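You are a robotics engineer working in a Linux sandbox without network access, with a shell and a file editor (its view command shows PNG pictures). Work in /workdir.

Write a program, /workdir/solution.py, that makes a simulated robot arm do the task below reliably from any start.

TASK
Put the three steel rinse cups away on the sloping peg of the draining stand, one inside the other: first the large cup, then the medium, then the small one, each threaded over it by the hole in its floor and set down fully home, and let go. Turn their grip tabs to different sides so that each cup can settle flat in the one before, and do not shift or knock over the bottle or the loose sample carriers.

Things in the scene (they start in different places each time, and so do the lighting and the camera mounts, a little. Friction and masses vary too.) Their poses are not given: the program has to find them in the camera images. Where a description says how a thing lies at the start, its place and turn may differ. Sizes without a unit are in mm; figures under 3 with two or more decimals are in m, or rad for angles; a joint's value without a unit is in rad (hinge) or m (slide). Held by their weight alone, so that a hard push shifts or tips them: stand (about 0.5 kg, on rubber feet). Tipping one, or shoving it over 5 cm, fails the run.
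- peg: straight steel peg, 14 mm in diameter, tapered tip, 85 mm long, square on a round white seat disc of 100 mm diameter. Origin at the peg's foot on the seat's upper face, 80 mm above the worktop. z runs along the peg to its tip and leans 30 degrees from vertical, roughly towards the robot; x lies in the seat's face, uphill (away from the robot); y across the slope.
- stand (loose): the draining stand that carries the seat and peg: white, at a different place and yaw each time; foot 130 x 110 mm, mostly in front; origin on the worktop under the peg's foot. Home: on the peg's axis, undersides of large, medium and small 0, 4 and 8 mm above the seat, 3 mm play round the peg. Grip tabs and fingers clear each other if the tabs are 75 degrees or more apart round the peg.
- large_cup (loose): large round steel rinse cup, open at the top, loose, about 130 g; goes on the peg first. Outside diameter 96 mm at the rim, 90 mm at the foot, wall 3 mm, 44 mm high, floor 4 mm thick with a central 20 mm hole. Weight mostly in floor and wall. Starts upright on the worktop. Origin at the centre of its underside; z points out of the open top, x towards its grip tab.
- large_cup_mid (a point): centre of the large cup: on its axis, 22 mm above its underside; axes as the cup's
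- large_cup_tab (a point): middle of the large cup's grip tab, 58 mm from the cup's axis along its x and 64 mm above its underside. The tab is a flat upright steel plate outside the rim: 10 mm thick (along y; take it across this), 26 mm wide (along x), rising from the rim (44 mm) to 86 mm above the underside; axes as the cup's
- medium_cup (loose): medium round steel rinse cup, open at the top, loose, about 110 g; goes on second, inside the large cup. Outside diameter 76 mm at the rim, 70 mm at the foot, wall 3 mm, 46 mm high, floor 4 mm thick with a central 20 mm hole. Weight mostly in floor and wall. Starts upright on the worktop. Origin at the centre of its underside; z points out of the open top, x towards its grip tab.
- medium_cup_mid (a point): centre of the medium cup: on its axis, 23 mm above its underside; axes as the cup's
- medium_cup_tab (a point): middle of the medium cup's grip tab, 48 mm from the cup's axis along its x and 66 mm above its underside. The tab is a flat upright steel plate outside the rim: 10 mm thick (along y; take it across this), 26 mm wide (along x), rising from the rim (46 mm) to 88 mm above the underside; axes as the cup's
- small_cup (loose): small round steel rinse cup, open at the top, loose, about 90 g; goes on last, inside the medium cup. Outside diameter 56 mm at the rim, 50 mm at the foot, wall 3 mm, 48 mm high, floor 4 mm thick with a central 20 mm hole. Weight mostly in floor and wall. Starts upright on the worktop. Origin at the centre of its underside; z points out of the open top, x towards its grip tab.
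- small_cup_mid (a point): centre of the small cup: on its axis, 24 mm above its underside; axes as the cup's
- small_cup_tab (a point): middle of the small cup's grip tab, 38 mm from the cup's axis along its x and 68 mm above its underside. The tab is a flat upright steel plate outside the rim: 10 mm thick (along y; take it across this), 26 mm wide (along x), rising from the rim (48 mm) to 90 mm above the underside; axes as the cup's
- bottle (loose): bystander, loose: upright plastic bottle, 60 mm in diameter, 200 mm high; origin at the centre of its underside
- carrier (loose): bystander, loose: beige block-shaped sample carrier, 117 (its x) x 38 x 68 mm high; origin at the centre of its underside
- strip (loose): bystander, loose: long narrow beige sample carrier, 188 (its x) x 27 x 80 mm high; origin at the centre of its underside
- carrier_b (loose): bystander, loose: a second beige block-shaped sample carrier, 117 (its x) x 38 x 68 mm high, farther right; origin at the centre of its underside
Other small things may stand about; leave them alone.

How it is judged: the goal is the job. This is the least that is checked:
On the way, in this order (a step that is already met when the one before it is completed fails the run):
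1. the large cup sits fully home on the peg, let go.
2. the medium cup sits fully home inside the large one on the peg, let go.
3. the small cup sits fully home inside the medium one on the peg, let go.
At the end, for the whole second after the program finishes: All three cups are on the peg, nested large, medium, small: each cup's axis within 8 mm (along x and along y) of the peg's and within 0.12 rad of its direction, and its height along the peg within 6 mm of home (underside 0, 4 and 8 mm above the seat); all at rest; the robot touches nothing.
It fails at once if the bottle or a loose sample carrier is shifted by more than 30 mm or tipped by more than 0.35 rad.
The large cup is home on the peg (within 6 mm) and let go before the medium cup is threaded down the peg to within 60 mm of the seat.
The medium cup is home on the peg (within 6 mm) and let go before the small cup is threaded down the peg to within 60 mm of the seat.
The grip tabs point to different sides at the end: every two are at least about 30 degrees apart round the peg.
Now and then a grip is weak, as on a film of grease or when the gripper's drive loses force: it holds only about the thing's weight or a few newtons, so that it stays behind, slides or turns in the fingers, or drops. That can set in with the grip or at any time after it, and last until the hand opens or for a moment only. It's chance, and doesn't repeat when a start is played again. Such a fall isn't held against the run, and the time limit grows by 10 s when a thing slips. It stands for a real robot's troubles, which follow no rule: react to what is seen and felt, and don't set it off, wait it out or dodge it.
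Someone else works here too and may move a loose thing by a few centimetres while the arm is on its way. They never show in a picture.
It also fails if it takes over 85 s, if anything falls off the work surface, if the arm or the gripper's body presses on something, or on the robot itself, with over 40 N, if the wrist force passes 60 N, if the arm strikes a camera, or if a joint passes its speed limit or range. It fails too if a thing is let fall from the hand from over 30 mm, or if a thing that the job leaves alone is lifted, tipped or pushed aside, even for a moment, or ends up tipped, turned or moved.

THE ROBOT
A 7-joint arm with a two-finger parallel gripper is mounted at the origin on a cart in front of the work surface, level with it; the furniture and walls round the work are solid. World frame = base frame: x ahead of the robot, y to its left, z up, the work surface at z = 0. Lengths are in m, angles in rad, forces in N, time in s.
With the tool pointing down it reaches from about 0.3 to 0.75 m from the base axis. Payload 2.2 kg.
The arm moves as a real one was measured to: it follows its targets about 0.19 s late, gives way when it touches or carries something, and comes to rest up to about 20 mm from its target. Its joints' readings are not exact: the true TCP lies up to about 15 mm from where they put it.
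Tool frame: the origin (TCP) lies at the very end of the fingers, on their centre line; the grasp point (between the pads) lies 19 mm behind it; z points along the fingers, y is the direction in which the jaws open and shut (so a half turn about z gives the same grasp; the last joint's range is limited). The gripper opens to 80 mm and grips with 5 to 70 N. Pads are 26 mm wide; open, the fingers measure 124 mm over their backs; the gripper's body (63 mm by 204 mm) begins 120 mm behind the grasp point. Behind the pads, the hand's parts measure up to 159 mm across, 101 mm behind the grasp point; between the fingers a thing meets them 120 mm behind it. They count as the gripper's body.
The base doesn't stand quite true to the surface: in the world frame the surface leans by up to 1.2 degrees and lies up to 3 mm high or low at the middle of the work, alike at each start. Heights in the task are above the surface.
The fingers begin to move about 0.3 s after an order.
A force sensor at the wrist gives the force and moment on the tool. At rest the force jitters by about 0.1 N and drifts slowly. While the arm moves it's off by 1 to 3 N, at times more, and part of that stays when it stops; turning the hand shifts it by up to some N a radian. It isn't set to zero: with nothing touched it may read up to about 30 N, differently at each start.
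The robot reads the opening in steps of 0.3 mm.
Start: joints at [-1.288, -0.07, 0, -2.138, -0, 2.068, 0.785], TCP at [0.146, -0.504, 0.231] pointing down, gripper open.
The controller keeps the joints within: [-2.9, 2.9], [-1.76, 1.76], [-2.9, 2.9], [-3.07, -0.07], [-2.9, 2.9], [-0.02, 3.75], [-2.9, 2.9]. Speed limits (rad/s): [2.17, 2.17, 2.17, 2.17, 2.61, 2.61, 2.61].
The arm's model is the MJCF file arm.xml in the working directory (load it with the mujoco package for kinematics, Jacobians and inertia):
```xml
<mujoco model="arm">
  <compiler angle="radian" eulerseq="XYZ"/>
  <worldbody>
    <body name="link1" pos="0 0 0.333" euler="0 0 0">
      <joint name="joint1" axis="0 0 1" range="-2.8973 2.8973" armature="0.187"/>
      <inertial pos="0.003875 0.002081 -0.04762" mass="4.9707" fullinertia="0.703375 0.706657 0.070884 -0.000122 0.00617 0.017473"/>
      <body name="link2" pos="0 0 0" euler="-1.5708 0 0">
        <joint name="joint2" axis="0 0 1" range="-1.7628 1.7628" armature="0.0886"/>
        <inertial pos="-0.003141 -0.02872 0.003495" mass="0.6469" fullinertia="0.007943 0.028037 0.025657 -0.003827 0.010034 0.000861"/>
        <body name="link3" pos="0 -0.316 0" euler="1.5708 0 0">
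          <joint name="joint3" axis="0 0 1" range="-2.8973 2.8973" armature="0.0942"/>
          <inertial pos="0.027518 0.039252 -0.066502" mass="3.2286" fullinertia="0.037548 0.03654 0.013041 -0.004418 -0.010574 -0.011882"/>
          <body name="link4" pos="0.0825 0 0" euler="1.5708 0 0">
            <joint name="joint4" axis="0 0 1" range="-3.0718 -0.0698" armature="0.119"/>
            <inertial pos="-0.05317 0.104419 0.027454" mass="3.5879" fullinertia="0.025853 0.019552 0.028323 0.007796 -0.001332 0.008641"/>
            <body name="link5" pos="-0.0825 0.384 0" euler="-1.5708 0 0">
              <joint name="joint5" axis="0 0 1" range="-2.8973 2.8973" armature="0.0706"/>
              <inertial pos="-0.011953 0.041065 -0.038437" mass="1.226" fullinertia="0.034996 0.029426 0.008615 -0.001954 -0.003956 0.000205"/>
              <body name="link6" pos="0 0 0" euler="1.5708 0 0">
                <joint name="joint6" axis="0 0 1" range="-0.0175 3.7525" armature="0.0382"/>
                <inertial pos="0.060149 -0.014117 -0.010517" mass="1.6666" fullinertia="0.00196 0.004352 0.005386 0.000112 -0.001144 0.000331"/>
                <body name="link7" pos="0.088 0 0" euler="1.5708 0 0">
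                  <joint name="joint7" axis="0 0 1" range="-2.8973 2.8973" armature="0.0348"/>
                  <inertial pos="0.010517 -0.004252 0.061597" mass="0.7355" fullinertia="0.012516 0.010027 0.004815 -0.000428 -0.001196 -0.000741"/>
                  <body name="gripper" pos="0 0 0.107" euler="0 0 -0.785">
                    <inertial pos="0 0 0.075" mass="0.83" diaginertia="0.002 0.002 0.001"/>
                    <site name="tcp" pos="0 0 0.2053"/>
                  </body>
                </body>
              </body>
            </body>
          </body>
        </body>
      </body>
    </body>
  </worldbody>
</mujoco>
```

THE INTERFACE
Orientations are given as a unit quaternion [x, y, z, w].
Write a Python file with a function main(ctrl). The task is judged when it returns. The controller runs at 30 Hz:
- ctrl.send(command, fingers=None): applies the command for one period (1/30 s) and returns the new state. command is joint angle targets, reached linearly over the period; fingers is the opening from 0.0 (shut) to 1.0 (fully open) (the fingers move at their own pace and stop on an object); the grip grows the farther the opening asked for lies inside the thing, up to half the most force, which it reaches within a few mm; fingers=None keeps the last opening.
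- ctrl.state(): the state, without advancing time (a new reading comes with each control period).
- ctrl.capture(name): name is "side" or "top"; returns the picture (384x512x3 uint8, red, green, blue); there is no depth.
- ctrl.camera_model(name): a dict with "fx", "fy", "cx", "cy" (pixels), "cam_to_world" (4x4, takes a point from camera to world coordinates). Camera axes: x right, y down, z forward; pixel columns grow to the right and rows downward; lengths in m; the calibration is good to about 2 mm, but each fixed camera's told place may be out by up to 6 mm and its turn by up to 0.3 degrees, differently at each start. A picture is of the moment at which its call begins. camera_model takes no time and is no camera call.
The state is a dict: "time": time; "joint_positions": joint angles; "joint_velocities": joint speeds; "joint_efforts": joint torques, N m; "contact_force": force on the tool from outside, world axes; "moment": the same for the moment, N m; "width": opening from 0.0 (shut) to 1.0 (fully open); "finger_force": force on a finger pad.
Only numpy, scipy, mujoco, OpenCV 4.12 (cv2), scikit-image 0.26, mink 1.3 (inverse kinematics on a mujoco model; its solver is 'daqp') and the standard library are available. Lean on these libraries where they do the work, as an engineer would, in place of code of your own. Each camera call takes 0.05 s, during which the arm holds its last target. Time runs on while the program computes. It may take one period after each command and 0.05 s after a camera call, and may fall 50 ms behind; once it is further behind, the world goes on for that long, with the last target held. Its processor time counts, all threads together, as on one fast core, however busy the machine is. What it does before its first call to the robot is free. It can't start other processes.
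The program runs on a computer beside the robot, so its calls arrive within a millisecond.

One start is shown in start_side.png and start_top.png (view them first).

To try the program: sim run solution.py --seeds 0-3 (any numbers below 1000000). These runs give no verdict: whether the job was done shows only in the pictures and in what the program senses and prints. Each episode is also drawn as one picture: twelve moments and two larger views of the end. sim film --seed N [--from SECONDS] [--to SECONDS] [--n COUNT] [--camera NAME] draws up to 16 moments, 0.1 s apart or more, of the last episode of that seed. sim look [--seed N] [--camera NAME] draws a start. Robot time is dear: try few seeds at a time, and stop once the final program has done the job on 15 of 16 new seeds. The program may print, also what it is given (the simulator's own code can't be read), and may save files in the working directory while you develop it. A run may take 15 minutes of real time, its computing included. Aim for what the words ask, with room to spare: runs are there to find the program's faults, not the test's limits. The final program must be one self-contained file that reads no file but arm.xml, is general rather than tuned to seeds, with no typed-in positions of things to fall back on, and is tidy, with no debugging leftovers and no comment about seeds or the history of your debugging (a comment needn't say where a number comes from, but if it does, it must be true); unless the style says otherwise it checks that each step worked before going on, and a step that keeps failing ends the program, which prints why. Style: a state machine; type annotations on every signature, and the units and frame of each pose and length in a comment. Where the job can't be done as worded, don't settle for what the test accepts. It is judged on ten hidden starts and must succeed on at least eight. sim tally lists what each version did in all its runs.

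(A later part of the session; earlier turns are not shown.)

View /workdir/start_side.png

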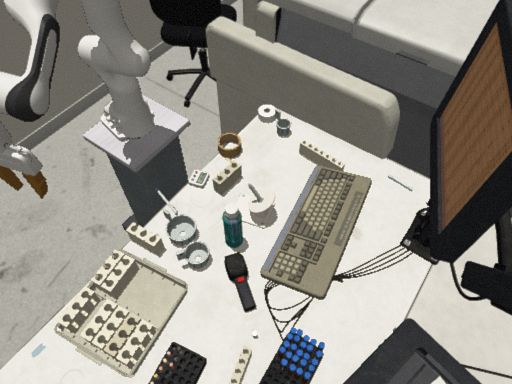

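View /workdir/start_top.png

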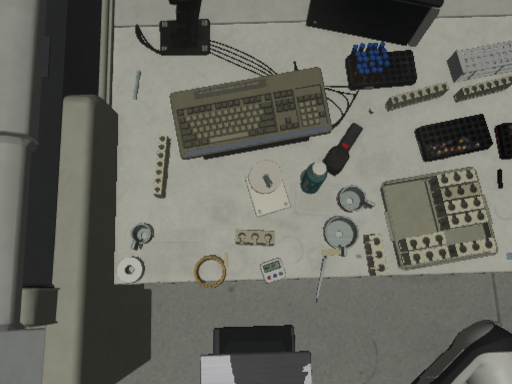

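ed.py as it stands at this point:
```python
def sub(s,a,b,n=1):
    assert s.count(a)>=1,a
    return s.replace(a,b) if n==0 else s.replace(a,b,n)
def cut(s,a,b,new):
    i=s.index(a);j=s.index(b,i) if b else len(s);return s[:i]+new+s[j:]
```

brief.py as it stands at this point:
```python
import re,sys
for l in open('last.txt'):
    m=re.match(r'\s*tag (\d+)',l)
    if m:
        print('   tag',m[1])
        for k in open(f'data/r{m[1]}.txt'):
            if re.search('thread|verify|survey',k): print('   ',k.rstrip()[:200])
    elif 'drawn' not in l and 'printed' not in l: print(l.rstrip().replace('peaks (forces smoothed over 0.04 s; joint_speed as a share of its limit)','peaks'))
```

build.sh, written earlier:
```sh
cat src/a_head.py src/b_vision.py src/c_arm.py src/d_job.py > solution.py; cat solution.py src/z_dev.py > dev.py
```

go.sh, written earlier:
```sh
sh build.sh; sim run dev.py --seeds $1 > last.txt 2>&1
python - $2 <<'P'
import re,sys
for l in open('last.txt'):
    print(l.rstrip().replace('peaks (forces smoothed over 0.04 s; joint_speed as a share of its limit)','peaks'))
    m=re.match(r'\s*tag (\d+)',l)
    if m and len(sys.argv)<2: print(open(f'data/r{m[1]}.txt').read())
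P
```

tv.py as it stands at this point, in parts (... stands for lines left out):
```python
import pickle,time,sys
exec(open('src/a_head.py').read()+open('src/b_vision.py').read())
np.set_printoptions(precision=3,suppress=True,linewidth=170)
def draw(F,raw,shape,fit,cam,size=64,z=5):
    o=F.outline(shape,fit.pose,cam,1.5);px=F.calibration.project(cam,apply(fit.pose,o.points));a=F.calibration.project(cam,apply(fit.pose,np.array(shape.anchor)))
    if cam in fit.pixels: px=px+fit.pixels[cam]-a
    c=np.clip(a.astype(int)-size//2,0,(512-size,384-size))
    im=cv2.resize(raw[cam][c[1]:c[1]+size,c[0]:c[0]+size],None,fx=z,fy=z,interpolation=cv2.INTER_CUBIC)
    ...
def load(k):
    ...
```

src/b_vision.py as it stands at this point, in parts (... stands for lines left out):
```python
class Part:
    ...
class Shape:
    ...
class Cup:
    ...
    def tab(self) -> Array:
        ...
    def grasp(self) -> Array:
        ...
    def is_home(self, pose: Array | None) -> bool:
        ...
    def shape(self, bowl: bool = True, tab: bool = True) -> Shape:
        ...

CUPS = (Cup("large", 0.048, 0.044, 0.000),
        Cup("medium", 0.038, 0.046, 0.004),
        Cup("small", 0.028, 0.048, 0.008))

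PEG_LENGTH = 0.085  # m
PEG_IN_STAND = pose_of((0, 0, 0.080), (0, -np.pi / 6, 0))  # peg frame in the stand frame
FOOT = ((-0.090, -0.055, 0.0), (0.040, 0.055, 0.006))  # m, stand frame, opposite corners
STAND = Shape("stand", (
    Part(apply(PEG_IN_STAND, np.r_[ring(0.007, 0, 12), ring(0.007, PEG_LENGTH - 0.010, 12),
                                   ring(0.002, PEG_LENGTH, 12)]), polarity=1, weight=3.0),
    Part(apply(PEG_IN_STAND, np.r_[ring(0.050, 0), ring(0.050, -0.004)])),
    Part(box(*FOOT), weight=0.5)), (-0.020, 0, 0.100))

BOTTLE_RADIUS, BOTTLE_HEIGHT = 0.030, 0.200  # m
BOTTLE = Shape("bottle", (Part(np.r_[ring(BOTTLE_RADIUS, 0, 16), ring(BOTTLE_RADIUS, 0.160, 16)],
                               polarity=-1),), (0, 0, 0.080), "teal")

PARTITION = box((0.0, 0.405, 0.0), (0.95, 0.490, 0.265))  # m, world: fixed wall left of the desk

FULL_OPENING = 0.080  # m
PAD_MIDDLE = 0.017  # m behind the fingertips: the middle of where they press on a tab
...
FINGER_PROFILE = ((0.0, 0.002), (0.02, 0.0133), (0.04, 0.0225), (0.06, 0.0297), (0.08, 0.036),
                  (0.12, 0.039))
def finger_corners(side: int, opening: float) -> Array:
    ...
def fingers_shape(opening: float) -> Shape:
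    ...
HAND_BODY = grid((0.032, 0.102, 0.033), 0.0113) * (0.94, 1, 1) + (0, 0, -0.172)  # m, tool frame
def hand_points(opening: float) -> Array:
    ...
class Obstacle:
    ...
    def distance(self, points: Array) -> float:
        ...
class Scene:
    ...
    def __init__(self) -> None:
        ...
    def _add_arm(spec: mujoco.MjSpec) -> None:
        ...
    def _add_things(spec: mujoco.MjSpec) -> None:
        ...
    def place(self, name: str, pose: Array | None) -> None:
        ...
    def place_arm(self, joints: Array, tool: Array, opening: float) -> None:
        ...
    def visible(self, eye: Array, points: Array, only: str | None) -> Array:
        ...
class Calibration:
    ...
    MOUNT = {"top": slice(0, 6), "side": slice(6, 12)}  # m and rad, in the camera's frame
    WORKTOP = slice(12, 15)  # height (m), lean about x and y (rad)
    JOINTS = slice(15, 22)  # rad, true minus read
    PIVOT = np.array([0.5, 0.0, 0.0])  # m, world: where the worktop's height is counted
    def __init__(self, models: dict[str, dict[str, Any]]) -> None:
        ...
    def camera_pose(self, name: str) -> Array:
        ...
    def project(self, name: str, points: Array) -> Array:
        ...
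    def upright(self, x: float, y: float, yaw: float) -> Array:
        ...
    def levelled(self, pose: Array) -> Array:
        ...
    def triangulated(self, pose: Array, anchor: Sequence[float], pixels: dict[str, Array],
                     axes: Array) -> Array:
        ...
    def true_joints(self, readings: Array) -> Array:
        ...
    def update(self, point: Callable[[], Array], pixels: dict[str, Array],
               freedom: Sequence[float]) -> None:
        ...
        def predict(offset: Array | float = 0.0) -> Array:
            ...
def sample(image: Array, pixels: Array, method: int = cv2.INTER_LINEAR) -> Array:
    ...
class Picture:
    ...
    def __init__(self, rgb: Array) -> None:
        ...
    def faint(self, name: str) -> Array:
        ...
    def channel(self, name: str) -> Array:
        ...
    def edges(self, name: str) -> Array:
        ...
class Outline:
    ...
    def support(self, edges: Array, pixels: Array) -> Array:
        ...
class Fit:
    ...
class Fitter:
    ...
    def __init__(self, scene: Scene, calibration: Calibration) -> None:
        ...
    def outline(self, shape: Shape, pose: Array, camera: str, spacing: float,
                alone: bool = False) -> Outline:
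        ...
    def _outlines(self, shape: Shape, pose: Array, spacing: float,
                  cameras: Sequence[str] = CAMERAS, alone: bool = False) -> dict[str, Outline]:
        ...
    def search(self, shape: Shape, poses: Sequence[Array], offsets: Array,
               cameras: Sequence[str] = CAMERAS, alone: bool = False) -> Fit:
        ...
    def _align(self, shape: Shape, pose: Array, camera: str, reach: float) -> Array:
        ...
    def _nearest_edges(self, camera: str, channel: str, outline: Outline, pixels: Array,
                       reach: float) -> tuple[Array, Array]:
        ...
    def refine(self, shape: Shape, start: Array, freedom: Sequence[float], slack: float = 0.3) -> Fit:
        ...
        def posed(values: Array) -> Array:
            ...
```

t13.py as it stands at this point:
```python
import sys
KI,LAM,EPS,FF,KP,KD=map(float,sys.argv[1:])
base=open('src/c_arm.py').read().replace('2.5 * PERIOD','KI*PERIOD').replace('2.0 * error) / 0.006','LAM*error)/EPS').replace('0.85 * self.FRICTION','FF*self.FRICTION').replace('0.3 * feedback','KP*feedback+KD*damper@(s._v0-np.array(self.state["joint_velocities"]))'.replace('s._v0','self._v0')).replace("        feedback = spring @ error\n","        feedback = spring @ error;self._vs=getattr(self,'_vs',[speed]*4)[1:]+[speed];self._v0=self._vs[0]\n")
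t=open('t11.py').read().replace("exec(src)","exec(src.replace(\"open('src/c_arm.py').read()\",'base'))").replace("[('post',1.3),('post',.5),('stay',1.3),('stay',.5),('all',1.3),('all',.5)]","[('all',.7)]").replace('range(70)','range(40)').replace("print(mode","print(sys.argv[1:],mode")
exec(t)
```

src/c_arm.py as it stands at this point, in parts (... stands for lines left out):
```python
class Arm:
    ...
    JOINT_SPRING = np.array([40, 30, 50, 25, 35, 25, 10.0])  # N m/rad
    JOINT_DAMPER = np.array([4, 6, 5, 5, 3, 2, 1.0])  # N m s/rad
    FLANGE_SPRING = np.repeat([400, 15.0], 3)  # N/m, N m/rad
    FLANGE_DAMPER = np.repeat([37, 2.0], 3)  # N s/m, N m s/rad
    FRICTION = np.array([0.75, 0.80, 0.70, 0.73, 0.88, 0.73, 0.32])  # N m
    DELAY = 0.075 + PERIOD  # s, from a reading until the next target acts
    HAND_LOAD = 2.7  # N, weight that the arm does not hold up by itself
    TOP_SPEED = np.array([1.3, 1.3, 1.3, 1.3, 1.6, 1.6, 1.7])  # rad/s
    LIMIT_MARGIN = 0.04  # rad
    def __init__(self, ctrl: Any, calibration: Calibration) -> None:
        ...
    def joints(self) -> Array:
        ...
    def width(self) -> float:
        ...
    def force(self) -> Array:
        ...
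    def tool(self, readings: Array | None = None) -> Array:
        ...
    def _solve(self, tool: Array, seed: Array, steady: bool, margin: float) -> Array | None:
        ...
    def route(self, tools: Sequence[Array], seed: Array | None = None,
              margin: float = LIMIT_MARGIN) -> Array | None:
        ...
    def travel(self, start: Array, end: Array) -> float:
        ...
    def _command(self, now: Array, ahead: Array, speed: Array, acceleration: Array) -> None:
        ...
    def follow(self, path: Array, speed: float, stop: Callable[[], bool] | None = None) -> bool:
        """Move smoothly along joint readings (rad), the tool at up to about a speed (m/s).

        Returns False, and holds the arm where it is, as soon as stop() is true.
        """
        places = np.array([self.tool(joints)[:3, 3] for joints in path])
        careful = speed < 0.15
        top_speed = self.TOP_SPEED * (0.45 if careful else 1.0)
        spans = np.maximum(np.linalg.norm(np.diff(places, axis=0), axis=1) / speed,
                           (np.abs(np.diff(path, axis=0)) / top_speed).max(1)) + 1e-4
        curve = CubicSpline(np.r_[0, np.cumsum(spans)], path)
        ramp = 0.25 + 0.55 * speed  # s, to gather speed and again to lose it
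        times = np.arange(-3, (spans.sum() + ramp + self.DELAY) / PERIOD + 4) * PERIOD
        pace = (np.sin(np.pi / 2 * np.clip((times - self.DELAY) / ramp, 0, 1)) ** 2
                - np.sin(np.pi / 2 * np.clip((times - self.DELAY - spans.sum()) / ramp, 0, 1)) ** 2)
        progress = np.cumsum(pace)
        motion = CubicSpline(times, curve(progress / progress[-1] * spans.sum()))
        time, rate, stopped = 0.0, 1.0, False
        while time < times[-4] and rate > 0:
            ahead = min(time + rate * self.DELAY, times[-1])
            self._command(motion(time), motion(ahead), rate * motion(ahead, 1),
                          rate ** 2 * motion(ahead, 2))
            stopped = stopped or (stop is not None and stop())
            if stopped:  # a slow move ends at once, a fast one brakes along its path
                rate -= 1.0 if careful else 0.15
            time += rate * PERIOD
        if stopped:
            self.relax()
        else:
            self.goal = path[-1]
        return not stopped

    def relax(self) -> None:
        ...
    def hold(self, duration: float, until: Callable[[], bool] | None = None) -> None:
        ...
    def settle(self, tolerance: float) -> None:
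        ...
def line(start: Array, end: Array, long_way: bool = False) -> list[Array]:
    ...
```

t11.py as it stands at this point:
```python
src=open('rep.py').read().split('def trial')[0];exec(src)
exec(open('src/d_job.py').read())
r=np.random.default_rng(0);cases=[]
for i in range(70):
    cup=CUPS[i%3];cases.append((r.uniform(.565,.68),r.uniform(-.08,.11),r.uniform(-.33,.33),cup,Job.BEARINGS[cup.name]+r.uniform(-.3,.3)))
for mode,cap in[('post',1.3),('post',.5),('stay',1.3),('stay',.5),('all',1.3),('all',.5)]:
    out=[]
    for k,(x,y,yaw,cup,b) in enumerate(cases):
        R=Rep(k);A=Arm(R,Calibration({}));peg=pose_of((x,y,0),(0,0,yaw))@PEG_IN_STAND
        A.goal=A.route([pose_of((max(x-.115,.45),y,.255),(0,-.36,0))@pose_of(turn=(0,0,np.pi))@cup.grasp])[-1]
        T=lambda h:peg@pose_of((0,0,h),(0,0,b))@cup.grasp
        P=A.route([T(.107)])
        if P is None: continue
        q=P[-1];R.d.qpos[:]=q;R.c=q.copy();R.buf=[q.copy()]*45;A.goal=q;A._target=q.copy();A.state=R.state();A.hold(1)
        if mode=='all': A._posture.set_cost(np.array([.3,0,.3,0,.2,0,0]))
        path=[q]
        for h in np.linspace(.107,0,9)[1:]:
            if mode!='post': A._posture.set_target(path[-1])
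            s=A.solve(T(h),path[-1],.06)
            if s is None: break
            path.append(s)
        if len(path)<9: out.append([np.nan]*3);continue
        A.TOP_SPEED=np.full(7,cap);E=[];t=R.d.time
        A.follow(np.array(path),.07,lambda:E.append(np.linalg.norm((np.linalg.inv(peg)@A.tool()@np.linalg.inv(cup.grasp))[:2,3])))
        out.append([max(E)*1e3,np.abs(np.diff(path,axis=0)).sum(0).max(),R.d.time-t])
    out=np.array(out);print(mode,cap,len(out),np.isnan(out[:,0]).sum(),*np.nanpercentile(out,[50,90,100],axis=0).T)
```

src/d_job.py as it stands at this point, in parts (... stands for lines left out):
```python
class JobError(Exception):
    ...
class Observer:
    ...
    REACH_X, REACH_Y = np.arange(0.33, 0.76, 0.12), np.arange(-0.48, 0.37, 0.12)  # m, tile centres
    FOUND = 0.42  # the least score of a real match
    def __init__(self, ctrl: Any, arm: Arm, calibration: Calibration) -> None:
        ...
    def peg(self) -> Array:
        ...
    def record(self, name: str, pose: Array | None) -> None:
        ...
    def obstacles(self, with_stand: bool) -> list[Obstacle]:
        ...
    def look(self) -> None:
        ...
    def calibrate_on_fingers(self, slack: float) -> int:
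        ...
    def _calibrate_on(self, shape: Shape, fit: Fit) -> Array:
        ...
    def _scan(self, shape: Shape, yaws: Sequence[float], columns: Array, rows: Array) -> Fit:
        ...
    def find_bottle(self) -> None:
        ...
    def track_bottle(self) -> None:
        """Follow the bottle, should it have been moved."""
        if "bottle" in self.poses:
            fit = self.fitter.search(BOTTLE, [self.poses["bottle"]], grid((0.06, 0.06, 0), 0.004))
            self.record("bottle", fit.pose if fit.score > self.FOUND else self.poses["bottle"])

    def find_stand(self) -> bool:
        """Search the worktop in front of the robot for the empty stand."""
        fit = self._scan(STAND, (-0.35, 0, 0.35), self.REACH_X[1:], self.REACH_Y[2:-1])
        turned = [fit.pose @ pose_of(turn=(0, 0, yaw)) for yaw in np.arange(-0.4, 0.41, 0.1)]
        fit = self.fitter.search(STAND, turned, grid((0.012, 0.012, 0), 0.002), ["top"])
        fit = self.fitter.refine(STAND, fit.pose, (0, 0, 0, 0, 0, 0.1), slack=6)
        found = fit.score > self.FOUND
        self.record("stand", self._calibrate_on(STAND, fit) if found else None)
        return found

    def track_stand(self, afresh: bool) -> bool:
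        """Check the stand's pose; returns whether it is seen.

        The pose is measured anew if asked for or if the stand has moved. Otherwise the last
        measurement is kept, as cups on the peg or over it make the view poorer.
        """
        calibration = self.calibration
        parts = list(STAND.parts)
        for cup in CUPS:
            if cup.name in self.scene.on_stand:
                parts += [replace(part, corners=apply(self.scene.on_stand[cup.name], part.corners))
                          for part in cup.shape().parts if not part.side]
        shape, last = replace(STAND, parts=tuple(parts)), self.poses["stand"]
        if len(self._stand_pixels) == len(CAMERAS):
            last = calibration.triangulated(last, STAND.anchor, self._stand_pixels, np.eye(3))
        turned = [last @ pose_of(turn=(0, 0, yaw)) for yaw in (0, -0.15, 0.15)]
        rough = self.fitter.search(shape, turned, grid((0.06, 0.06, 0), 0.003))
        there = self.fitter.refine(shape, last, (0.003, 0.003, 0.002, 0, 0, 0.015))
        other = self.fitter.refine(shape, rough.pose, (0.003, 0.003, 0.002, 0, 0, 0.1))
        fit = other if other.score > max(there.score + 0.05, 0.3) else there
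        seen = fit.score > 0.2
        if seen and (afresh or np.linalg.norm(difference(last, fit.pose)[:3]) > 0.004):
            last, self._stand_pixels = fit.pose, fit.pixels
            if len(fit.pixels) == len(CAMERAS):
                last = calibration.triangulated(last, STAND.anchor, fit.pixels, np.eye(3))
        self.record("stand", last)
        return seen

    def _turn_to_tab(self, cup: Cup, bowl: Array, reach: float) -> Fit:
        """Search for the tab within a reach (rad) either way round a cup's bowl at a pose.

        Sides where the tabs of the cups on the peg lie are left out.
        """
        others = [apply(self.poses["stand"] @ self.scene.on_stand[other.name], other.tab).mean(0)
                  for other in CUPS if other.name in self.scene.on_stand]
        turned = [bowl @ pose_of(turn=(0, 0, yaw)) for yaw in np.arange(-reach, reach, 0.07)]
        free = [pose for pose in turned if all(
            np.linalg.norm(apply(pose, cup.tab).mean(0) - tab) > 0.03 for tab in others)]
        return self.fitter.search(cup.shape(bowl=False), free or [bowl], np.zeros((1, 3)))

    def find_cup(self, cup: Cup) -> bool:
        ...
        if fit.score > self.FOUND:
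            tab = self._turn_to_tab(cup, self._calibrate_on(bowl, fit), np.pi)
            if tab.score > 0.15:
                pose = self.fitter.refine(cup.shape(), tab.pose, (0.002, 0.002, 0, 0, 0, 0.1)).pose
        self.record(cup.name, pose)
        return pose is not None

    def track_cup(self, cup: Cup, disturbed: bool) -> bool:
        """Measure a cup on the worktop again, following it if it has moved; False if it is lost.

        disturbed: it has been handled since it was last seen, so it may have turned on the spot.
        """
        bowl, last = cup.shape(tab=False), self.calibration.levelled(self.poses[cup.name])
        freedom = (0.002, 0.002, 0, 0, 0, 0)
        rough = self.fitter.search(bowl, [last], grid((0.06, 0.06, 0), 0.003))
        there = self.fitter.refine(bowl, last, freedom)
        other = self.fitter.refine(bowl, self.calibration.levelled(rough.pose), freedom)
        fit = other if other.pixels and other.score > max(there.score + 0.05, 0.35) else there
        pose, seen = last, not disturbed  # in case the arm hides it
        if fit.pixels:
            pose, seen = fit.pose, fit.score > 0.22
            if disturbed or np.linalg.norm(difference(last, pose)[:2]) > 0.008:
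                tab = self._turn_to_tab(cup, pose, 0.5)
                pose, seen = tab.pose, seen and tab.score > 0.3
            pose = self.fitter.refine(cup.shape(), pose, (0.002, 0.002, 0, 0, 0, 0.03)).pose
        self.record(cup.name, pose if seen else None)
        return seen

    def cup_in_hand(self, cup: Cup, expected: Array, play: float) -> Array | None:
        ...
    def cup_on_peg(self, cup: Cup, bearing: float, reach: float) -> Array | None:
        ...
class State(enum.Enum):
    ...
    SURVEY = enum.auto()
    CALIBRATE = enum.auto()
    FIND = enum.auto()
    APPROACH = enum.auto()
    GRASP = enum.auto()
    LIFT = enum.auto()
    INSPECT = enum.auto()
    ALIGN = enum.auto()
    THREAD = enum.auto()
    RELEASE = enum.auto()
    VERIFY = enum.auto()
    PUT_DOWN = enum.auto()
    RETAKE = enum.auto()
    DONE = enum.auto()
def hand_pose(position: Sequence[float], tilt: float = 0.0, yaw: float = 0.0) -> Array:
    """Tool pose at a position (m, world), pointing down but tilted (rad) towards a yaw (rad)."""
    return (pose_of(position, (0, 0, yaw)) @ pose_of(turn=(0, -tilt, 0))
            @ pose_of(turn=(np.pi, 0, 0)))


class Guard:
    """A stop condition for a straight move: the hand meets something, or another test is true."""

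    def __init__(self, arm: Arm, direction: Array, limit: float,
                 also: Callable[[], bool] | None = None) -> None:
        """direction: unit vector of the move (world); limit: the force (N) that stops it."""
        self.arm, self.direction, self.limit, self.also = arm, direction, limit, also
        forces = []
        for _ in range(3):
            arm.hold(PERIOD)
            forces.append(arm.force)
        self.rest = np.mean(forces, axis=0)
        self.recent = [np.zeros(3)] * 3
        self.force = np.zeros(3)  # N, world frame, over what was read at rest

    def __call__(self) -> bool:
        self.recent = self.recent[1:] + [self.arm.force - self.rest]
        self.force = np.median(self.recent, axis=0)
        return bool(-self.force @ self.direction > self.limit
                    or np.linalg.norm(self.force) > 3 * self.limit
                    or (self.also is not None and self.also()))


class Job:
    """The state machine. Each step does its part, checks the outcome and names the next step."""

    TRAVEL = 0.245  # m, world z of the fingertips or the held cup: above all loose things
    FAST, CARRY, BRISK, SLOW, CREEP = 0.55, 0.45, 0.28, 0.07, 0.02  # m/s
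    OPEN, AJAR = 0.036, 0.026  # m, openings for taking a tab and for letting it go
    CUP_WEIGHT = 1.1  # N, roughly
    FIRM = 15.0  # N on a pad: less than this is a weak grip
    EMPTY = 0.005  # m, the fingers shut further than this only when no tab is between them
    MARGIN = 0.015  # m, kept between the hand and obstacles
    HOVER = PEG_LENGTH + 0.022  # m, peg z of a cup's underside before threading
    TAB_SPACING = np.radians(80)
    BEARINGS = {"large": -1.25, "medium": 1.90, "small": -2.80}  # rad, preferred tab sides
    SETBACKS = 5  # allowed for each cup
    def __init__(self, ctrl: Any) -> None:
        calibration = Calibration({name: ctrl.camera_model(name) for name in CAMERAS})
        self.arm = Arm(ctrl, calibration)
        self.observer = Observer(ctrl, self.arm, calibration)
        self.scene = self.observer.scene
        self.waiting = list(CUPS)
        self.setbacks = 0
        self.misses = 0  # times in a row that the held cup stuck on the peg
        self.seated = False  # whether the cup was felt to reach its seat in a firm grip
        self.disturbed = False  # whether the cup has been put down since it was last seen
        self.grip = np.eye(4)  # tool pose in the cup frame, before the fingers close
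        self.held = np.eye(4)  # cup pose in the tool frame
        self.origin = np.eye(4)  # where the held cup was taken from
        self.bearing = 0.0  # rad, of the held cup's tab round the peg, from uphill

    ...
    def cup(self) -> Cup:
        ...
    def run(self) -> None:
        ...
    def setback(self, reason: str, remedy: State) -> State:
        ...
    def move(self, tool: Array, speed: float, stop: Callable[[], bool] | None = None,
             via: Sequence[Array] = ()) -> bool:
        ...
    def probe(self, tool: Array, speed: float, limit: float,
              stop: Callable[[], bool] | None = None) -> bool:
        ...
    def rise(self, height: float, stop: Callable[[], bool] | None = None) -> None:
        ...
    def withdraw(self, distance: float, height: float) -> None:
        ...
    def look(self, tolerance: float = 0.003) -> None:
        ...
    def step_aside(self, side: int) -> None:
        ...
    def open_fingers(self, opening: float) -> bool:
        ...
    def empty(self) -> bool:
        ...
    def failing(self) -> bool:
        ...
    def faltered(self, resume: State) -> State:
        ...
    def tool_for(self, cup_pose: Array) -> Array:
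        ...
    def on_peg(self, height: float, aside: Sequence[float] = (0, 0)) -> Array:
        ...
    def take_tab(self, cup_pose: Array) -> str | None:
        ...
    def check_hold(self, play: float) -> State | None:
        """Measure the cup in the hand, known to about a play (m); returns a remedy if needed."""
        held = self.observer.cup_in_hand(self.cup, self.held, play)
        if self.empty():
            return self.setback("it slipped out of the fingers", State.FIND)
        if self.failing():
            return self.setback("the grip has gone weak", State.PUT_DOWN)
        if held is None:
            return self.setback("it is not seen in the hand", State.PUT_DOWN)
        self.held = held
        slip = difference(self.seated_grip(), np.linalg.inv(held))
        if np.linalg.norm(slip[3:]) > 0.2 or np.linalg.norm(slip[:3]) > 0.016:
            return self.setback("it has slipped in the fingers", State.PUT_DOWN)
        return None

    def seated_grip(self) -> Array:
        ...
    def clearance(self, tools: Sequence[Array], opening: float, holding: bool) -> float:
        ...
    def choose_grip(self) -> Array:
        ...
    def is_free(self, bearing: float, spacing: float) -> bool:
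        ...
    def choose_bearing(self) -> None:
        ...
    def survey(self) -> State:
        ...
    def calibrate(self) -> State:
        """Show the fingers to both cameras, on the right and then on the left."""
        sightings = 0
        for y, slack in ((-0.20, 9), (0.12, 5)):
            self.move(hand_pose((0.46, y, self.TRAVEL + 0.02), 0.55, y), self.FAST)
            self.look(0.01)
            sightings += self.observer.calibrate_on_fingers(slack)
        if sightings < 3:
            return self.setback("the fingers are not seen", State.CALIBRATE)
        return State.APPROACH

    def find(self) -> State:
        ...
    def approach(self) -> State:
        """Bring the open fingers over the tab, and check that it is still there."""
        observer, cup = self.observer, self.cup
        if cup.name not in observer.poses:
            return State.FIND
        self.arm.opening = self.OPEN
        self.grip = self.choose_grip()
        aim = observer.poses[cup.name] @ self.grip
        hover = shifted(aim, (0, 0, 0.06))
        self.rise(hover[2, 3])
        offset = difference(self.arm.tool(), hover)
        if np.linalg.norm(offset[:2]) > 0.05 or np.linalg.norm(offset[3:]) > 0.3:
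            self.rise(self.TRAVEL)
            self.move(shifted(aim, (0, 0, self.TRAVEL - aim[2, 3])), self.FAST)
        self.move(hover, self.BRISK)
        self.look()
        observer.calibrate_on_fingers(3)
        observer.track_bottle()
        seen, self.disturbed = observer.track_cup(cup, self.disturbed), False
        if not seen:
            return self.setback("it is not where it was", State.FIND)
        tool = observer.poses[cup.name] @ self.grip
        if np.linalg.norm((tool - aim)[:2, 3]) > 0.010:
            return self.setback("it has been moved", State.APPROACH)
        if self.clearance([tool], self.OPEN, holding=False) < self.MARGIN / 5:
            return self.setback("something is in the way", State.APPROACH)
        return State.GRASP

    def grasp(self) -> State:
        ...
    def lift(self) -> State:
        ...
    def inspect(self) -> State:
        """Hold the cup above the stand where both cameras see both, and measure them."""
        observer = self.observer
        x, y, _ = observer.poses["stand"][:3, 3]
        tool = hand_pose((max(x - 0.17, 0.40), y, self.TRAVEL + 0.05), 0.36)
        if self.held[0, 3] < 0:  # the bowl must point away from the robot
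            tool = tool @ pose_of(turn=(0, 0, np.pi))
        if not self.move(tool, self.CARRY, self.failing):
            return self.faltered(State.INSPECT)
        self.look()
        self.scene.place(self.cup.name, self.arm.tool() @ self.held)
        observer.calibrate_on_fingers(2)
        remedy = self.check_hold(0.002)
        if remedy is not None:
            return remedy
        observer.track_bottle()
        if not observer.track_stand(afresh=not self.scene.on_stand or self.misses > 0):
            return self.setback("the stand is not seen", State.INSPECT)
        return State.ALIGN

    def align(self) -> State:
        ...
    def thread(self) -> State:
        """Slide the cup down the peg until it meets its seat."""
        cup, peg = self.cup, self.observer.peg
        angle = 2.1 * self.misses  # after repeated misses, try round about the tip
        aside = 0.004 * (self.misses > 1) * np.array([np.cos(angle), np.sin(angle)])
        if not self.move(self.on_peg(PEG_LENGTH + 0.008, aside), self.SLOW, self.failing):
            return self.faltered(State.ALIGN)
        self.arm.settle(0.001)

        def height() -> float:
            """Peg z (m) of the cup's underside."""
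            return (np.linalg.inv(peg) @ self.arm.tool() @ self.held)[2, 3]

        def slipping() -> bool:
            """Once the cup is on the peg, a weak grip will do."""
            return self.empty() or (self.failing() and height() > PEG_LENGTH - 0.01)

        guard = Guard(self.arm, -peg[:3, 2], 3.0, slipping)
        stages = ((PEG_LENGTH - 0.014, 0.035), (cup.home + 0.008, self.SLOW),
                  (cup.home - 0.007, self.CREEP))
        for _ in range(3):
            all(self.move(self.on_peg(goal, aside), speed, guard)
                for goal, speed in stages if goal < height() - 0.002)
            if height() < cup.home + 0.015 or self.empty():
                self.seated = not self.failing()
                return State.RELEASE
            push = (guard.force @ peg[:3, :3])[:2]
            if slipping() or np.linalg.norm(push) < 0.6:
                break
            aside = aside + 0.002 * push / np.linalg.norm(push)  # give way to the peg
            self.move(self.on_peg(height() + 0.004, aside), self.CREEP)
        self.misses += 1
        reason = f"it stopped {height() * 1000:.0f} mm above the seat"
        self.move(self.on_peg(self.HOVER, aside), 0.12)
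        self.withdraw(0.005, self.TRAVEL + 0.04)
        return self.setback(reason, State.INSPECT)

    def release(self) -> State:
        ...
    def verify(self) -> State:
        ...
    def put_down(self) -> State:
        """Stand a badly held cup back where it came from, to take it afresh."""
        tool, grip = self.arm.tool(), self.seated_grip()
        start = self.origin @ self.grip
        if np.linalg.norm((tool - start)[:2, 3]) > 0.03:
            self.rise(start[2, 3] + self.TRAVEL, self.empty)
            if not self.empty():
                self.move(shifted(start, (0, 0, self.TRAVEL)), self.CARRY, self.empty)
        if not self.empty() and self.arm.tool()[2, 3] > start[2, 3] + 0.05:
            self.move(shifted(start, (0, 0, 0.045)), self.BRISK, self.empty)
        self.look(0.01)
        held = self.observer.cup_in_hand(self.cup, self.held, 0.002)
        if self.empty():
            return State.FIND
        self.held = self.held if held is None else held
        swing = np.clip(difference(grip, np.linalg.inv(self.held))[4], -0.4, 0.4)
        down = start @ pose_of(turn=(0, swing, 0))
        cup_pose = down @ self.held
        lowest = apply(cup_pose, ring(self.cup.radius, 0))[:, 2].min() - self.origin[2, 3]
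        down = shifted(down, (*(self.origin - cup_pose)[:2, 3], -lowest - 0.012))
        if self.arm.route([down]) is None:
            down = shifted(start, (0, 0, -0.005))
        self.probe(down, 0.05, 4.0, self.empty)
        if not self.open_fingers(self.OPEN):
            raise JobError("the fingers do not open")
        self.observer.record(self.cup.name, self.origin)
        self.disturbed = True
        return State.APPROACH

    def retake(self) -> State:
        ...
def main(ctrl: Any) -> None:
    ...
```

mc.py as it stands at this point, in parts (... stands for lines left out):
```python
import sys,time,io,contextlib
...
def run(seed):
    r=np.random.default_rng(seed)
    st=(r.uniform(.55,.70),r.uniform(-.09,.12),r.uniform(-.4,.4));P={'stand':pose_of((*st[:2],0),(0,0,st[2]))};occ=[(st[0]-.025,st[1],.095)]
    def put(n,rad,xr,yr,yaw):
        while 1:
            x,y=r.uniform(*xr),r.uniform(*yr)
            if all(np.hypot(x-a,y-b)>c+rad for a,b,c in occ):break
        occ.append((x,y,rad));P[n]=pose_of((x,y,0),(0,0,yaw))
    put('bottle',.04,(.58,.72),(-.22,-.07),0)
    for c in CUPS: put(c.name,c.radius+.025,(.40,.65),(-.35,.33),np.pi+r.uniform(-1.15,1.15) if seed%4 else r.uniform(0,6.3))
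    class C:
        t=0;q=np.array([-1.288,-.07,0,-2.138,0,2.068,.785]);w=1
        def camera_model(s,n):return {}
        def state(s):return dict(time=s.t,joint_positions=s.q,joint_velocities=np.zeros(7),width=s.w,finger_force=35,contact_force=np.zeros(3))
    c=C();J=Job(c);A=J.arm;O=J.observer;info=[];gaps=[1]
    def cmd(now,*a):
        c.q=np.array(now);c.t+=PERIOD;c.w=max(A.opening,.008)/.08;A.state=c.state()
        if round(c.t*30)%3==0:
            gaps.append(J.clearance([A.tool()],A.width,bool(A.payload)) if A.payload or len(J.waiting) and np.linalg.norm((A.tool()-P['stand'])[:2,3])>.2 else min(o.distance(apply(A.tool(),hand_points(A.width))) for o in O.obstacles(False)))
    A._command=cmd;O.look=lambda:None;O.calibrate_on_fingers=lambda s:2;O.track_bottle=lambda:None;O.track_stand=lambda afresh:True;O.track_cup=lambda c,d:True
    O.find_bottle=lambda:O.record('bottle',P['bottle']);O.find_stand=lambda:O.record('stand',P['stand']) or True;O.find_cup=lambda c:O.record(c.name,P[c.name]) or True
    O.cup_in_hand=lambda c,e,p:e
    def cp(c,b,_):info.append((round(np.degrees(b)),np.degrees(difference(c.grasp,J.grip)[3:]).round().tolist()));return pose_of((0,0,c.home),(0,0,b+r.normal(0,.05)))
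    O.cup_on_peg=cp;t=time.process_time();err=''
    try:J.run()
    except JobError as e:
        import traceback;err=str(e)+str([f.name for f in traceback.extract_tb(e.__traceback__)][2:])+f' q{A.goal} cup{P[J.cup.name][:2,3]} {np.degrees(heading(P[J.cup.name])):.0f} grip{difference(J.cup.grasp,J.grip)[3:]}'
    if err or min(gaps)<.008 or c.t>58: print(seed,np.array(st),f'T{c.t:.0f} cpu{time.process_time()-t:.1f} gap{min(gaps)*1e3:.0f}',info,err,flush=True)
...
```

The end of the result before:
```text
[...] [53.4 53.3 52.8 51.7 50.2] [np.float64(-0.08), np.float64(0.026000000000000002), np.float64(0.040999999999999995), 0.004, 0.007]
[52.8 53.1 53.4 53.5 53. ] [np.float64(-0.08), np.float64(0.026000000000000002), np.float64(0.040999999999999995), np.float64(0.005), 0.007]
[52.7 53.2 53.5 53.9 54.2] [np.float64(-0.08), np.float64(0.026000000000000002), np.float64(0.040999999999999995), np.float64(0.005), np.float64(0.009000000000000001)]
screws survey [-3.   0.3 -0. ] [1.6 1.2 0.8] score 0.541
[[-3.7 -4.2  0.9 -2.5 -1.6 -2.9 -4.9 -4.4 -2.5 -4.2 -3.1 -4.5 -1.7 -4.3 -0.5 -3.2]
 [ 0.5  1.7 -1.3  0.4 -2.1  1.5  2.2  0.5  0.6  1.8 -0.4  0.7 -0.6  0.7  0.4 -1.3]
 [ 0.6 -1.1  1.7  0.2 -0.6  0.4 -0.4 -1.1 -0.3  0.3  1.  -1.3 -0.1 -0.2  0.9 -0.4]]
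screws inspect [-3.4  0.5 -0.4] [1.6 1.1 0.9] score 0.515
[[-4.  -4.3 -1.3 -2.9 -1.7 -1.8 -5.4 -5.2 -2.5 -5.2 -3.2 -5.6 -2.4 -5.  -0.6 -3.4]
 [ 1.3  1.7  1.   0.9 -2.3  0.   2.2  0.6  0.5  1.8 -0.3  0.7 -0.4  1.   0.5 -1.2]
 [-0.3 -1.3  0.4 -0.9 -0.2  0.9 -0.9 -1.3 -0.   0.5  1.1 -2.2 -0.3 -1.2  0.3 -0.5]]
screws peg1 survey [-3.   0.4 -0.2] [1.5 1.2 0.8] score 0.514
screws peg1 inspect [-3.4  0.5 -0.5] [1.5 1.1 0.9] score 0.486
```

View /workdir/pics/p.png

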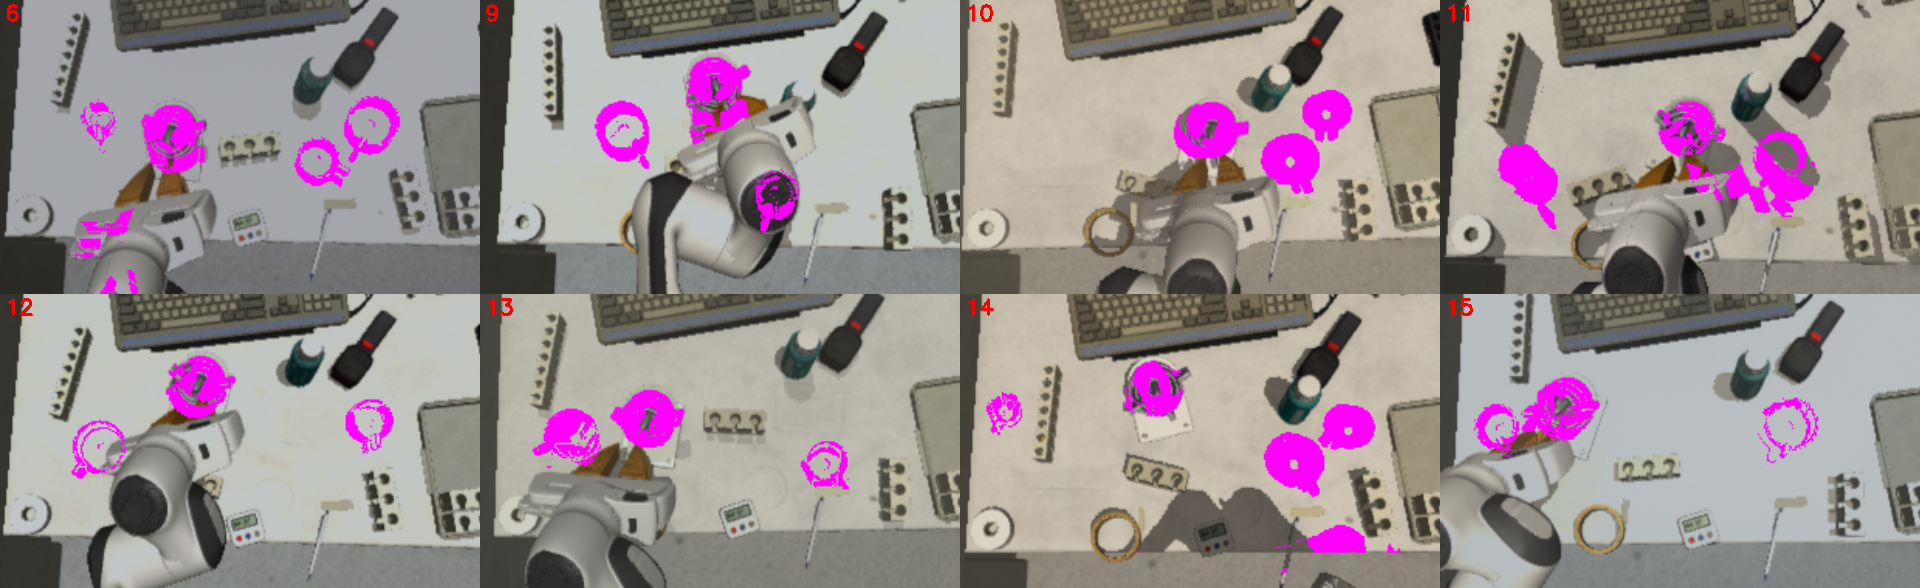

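```bash
cd /workdir; python - <<'E'
from ed import *
s=open('src/b_vision.py').read()
s=cut(s,"STAND = Shape(","BOTTLE_RADIUS,",'''PEG = np.r_[ring(0.007, 0, 12), ring(0.007, PEG_LENGTH - 0.010, 12), ring(0.002, PEG_LENGTH, 12)]
SEAT = np.r_[ring(0.050, 0), ring(0.050, -0.004)]  # m, peg frame, as is PEG
SCREWS = [ring(0.0047, 0.009, 8) + (x, y, 0) for x in (-0.079, 0.027) for y in (-0.041, 0.041)]
STAND = Shape("stand", (Part(apply(PEG_IN_STAND, PEG), polarity=1, weight=2.0),
                        Part(apply(PEG_IN_STAND, SEAT)), Part(FOOT, weight=0.5),
                        *(Part(screw, polarity=1, weight=1.5) for screw in SCREWS)),
              anchor=(-0.020, 0, 0.100))

''')
s=sub(s,"FOOT = ((-0.090, -0.055, 0.0), (0.040, 0.055, 0.006))  # m, stand frame, opposite corners","FOOT = box((-0.090, -0.055, 0.0), (0.040, 0.055, 0.006))  # m, stand frame, as are SCREWS")
open('src/b_vision.py','w').write(s)
s=open('src/c_arm.py').read()
s=sub(s,"        careful = speed < 0.15\n","");s=sub(s,"if careful else 1.0)","if speed < 0.15 else 1.0)")
s=sub(s,"            if stopped:  # a slow move ends at once, a fast one brakes along its path\n                rate -= 1.0 if careful else 0.15","            if stopped:  # brake along the path; a creeping move ends at once\n                rate -= max(0.015 / speed, 0.15)")
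open('src/c_arm.py','w').write(s)
s=open('src/d_job.py').read()
s=sub(s,'''        self.record("stand", self._calibrate_on(STAND, fit) if found else None)
''','''        self.record("stand", self._calibrate_on(STAND, fit) if found else None)
        self._stand_pixels = fit.pixels
''')
s=sub(s,'''parts=tuple(parts)), self.poses["stand"]''','''parts=tuple(parts)), calibration.levelled(self.poses["stand"])''')
s=sub(s,"afresh=not self.scene.on_stand or self.misses > 0","afresh=self.misses > 0")
s=sub(s,"fit.pose)[:3]) > 0.004)","fit.pose)[:3]) > 0.005)")
s=sub(s,'''            self.record("bottle", fit.pose if fit.score > self.FOUND else self.poses["bottle"])''','''            fit = self.fitter.refine(BOTTLE, fit.pose, (0.003, 0.003, 0, 0, 0, 0))
            seen = fit.pixels and fit.score > self.FOUND
            self.record("bottle", fit.pose if seen else self.poses["bottle"])''')
s=sub(s,"            sightings += self.observer.calibrate_on_fingers(slack)\n","            sightings += self.observer.calibrate_on_fingers(slack)\n        self.observer.track_bottle()\n")
s=cut(s,"    def track_cup","        bowl, last",'''    def track_cup(self, cup: Cup) -> bool:
        """Measure a cup on the worktop again, following it if it has moved; False if it is lost."""
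''')
s=sub(s,"last, not disturbed  # in case","last, True  # in case");s=sub(s,"if disturbed or np","if np");s=sub(s,"self._turn_to_tab(cup, pose, 0.5)","self._turn_to_tab(cup, pose, 0.22)");s=sub(s,"tab.score > 0.3","tab.score > 0.25")
s=sub(s,"seen, self.disturbed = observer.track_cup(cup, self.disturbed), False\n        if not seen:","if not observer.track_cup(cup):")
s=sub(s,"        self.disturbed = True\n","");s=sub(s,"        self.disturbed = False  # whether the cup has been put down since it was last seen\n","")
s=sub(s,"for yaw in np.arange(-reach, reach, 0.07)]","for yaw, _, _ in grid((reach, 0, 0), 0.07)]")
s=sub(s,'''        if np.linalg.norm(slip[3:]) > 0.2 or np.linalg.norm(slip[:3]) > 0.016:
''','''        low = self.arm.tool()[2, 3] < (self.origin @ self.grip)[2, 3] + 0.04  # easily taken afresh
        if np.linalg.norm(slip[3:]) > (0.12 if low else 0.33) or np.linalg.norm(slip[:3]) > 0.016:
''')
s=cut(s,"        guard = Guard(self.arm, -peg[:3, 2], 3.0, slipping)","        self.misses += 1",'''        # The cup before may have slid within its play, bringing its tab near: keep away from it.
        shy = np.zeros(2)
        for pose in list(self.scene.on_stand.values())[-1:]:
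            shy = -0.002 * (np.linalg.inv(PEG_IN_STAND) @ pose)[:2, 0]
        guard = Guard(self.arm, -peg[:3, 2], 3.0, slipping)
        # Each stage: peg z (m) to reach, offset from the axis (m), speed (m/s), force limit (N).
        stages = ((PEG_LENGTH - 0.016, shy / 2, 0.035, 3.0), (cup.home + 0.052, shy, self.SLOW, 3.0),
                  (cup.home + 0.007, shy, self.SLOW, 3.0), (cup.home - 0.007, shy / 2, self.CREEP, 2.2))
        for _ in range(3):
            for goal, offset, speed, guard.limit in stages:
                if goal < height() - 0.002 and not self.move(self.on_peg(goal, aside + offset),
                                                             speed, guard):
                    break
            if height() < cup.home + 0.013 or self.empty():
                self.seated = not self.failing()
                return State.RELEASE
            if slipping():
                break
            push = (guard.peak @ peg[:3, :3])[:2]
            aside = aside + 0.0015 * push / max(np.linalg.norm(push), 1.0)  # give way to the peg
            self.move(self.on_peg(height() + 0.005, aside + shy), self.SLOW)
''')
s=sub(s,", (cup.home + 0.052, shy, self.SLOW, 3.0),\n                  (cup.home + 0.007, shy, self.SLOW, 3.0), (cup",",\n                  (cup.home + 0.007, shy, self.SLOW, 3.0),\n                  (cup")
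s=sub(s,"(PEG_LENGTH - 0.016, shy / 2,","(PEG_LENGTH - 0.016, shy,");s=sub(s,"(cup.home - 0.007, shy / 2,","(cup.home - 0.007, shy,")
s=cut(s,"        # Each stage","            if height() < cup.home + 0.013",'''        # Each stage: peg z (m) to reach, speed (m/s), force (N) that stops it.
        stages = ((PEG_LENGTH - 0.016, 0.035, 3.0), (cup.home + 0.007, self.SLOW, 3.0),
                  (cup.home - 0.007, self.CREEP, 2.2))
        for _ in range(3):
            for goal, speed, limit in stages:
                guard.limit = limit
                if goal < height() - 0.002 and not self.move(self.on_peg(goal, aside), speed, guard):
                    break
''')
s=cut(s,"        # The cup before may","        guard = Guard(self.arm, -peg","")
s=sub(s,"aside + shy)","aside)")
s=sub(s,"        if not self.move(self.on_peg(PEG_LENGTH + 0.008, aside)","""        if self.scene.on_stand:  # the last cup may have slid, bringing its tab near: keep away
            last = np.linalg.inv(PEG_IN_STAND) @ list(self.scene.on_stand.values())[-1]
            aside -= 0.002 * last[:2, 0]
        if not self.move(self.on_peg(PEG_LENGTH + 0.008, aside)""")
s=sub(s,"0.28, 0.07, 0.02","0.28, 0.055, 0.015")
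s=cut(s,"        self.force = np.zeros(3)","class Job",'''        self.felt = np.zeros(3)  # N, world frame: the last force that was over the limit

    def __call__(self) -> bool:
        self.recent = self.recent[1:] + [self.arm.force - self.rest]
        force = np.median(self.recent, axis=0)
        if -force @ self.direction > self.limit or np.linalg.norm(force) > 3 * self.limit:
            self.felt = force
            return True
        return self.also is not None and self.also()


''');s=sub(s,"guard.peak","guard.felt")
open('src/d_job.py','w').write(s)
E
sed -i 's/O.track_cup=lambda c,d:True/O.track_cup=lambda c:True/' mc.py; sh build.sh; OMP_NUM_THREADS=1 python mc.py 0 10;  sh go.sh 6,10-12,16-19 q >/dev/null; python brief.py
```

```text
seed 6: ran (57.38 s, 2.88 s of it while the program computed)
  peaks: {'wrist_N': 6.69, 'joint_speed': 0.66}
   tag 319987
      0.0 survey   {'bottle': ([0.666, -0.18], 0), 'stand': ([0.573, 0.09], -6), 'large': ([0.599, -0.3], 148), 'medium': ([0.524, -0.192], -120), 'small': ([0.598, 0.239], -170)}
     15.1 thread   b290 at[ 0.6 -0.1 -3.4] Fmax[0.7 1.1 3.7] Fend[-0.2 -0.9  3.2]
     21.0 verify   pos[-2.5 -0.9 -0.8] tilt0.7 b-69 larg:t0.65/s0.62
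     32.9 thread   b60 at[-0.   2.5  2.9] Fmax[0.9 0.8 3.4] Fend[-0.8  0.5  3.2]
     38.5 verify   pos[-3.4  0.5  3.1] tilt1.1 b51 medi:t0.63/s0.50
     50.2 thread   b200 at[ 3.3 -0.1 11.8] Fmax[3.5 2.1 8.3] Fend[-0.1  1.   7.9]
     55.6 verify   pos[-2.7 -0.7  5.9] tilt0.1 b-153 smal:t0.51/s0.41
seed 10: ran (56.62 s, 2.85 s of it while the program computed)
  peaks: {'wrist_N': 8.89, 'joint_speed': 0.66}
   tag 324764
      0.0 survey   {'bottle': ([0.63, -0.18], 0), 'stand': ([0.584, -0.075], -14), 'large': ([0.516, -0.232], -162), 'medium': ([0.612, -0.31], 175), 'small': ([0.562, 0.349], -118)}
     14.6 thread   b290 at[0.6 0.4 0.2] Fmax[0.9 0.7 3. ] Fend[-0.7 -0.4  2.9]
     20.2 verify   pos[-3.   0.6  1.4] tilt0.5 b-70 larg:t0.68/s0.50
     31.9 thread   b40 at[0.2 2.8 3.6] Fmax[0.6 0.6 3.3] Fend[-0.2 -0.   3.2]
     37.5 verify   pos[ 1.9 -2.1  8.5] tilt1.6 b36 medi:s0.32
     48.7 thread   b200 at[-1.  -2.4  6.6] Fmax[1.5 0.8 7.8] Fend[-1.2 -0.3  7.6]
     54.7 verify   pos[-2.3 -1.5  5.8] tilt0.6 b-161 smal:t0.49/s0.25
seed 11: ran (55.51 s, 2.84 s of it while the program computed)
  peaks: {'wrist_N': 4.63, 'joint_speed': 0.66}
   tag 313679
      0.0 survey   {'bottle': ([0.63, -0.156], 0), 'stand': ([0.604, -0.046], -19), 'large': ([0.553, -0.221], 147), 'medium': ([0.529, 0.274], -170), 'small': ([0.416, -0.284], -175)}
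     14.4 thread   b290 at[0.8 0.3 0.7] Fmax[1.4 0.8 3.7] Fend[ 0.  -0.5  3.4]
     20.0 verify   pos[-1.   2.8  0.3] tilt0.3 b-69 larg:t0.72/s0.46
     31.8 thread   b70 at[0.3 2.8 5.5] Fmax[1.2 0.7 4. ] Fend[0.3 0.1 3.9]
     37.2 verify   pos[-0.1 -0.3  6.4] tilt0.9 b67 medi:t0.39/s0.39
     47.8 thread   b200 at[-0.7 -1.3  7.4] Fmax[1.4 0.6 6.4] Fend[-1.2 -0.6  5.6]
     53.8 verify   pos[-0.5  0.1  8.8] tilt0.5 b-161 smal:t0.51/s0.19
seed 12: ran (55.16 s, 2.69 s of it while the program computed)
  peaks: {'wrist_N': 5.25, 'joint_speed': 0.71}
   tag 316759
      0.0 survey   {'bottle': ([0.702, -0.16], 0), 'stand': ([0.666, 0.033], -13), 'large': ([0.532, 0.232], 148), 'medium': ([0.601, -0.3], -178), 'small': ([0.589, -0.2], 163)}
     14.1 thread   b290 at[ 0.7 -0.  -0.3] Fmax[0.8 0.8 2.9] Fend[-0.5 -0.5  2.7]
     19.7 verify   pos[ 1.2 -0.8  3.6] tilt1.0 b-65 larg:s0.60
     31.4 thread   b70 at[1.1 1.8 6. ] Fmax[2.5 1.1 3.6] Fend[ 1.1 -0.2  3.5]
     36.9 verify   pos[ 1.  -1.9  5.5] tilt0.8 b71 medi:t0.53/s0.29
     47.9 thread   b200 at[-0.  -1.8 10. ] Fmax[1.3 0.9 7.4] Fend[-0.8 -0.8  7.1]
     53.5 verify   pos[ 2.4 -2.2 10. ] tilt0.2 b-156 smal:t0.53/s0.41
seed 16: ran (65.21 s, 3.31 s of it while the program computed)
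  peaks: {'wrist_N': 4.36, 'joint_speed': 0.69}; upsets: ['large_cup was moved 20 mm at 5.1 s']
    large cup: it is not where it was; next: find
    small cup: the grip has gone weak; next: put_down
   tag 309638
      0.0 survey   {'bottle': ([0.606, -0.18], 0), 'stand': ([0.642, 0.044], -7), 'large': ([0.459, 0.254], -143), 'medium': ([0.521, -0.209], -142), 'small': ([0.469, -0.048], -114)}
     18.8 thread   b290 at[ 0.8 -0.1 -0.6] Fmax[1.  1.  3.1] Fend[-0.5 -0.5  3. ]
     24.4 verify   pos[ 1.6 -2.8  2.1] tilt0.8 b-68 larg:s0.60
     35.9 thread   b60 at[-0.2  2.5  4.4] Fmax[0.8 0.7 3.2] Fend[-0.5  0.2  3.1]
     41.4 verify   pos[-1.9 -1.7  4.8] tilt0.7 b56 medi:t0.62/s0.46
     57.9 thread   b150 at[-0.8 -0.9  8.2] Fmax[1.1 1.1 6.1] Fend[-1.   0.5  5.9]
     63.5 verify   pos[ 0.3 -1.7  8.1] tilt1.0 b149 smal:t0.49/s0.60
seed 17: ran (57.17 s, 3.1 s of it while the program computed)
  peaks: {'wrist_N': 4.84, 'joint_speed': 0.66}
   tag 333471
      0.0 survey   {'bottle': ([0.622, -0.324], 0), 'stand': ([0.636, -0.036], -5), 'large': ([0.619, -0.198], -154), 'medium': ([0.544, 0.282], -162), 'small': ([0.473, -0.095], 133)}
     14.6 thread   b290 at[0.8 0.1 0.4] Fmax[0.8 0.6 3.9] Fend[-0.5 -0.1  3.7]
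     20.2 verify   pos[-2.7 -0.9  0.8] tilt1.1 b-68 larg:t0.68/s0.61
     32.1 thread   b30 at[0.  2.  3.4] Fmax[0.7 0.6 3.1] Fend[-0.5  0.2  3.1]
     37.7 verify   pos[-3.9  2.   4.5] tilt0.7 b28 medi:s0.45 stan:t0.56/s0.54 stan:t0.56/s0.54 medi:t0.51/s0.49
     49.9 thread   b200 at[-1.3 -0.7  7.9] Fmax[1.4 0.7 5.3] Fend[-1.1 -0.1  5.2]
     55.5 verify   pos[-2.5 -0.2  8.8] tilt1.0 b-150 smal:t0.49/s0.35
seed 18: ran (63.7 s, 3.27 s of it while the program computed)
  peaks: {'wrist_N': 4.22, 'joint_speed': 0.69}; upsets: ['large_cup was moved 35 mm at 6.5 s']
    large cup: it has been moved; next: approach
    small cup: the grip has gone weak; next: put_down
   tag 306808
      0.0 survey   {'bottle': ([0.506, -0.152], 0), 'stand': ([0.585, -0.046], -15), 'large': ([0.462, -0.298], -166), 'medium': ([0.59, 0.231], 122), 'small': ([0.625, -0.3], 179)}
     15.8 thread   b340 at[ 0.7  1.1 -1.5] Fmax[0.7 0.7 3.3] Fend[0.  0.1 3.2]
     21.5 verify   pos[ 2.1 -1.8  2.9] tilt0.9 b-20 larg:s0.60
     33.9 thread   b150 at[-1.9  1.2  2.7] Fmax[1.1 0.8 5. ] Fend[-0.9 -0.   4.2]
     40.0 verify   pos[-3.4 -0.1  1.9] tilt0.8 b148 medi:t0.55/s0.38
     56.2 thread   b250 at[ 2.7 -0.7  5.5] Fmax[1.3 0.9 5.5] Fend[-1.3 -0.2  5.5]
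     62.0 verify   pos[-2.6 -1.4  7. ] tilt0.5 b-107 smal:t0.54/s0.43
seed 19: ran (54.99 s, 3.09 s of it while the program computed)
  peaks: {'wrist_N': 3.99, 'joint_speed': 0.72}
   tag 317257
      0.0 survey   {'bottle': ([0.63, -0.156], 0), 'stand': ([0.669, 0.002], -18), 'large': ([0.57, 0.266], -174), 'medium': ([0.545, -0.269], 172), 'small': ([0.484, -0.143], -178)}
     14.5 thread   b290 at[ 0.8 -0.  -1.6] Fmax[0.9 0.8 3.2] Fend[-0.4 -0.3  3.1]
     20.2 verify   pos[ 1.5 -2.5  2.9] tilt1.1 b-65 larg:s0.56
     31.6 thread   b70 at[-0.2  2.3  2.1] Fmax[0.8 1.  3.5] Fend[-0.7  0.2  3.4]
     37.2 verify   pos[-3.5 -0.6  4. ] tilt1.3 b62 medi:t0.57/s0.41
     47.7 thread   b200 at[-0.9 -1.   6.3] Fmax[1.5 1.2 5.6] Fend[-1.4  0.4  4.7]
     53.5 verify   pos[-1.8 -1.3  7. ] tilt0.6 b-162 smal:t0.53/s0.28
8 run
```

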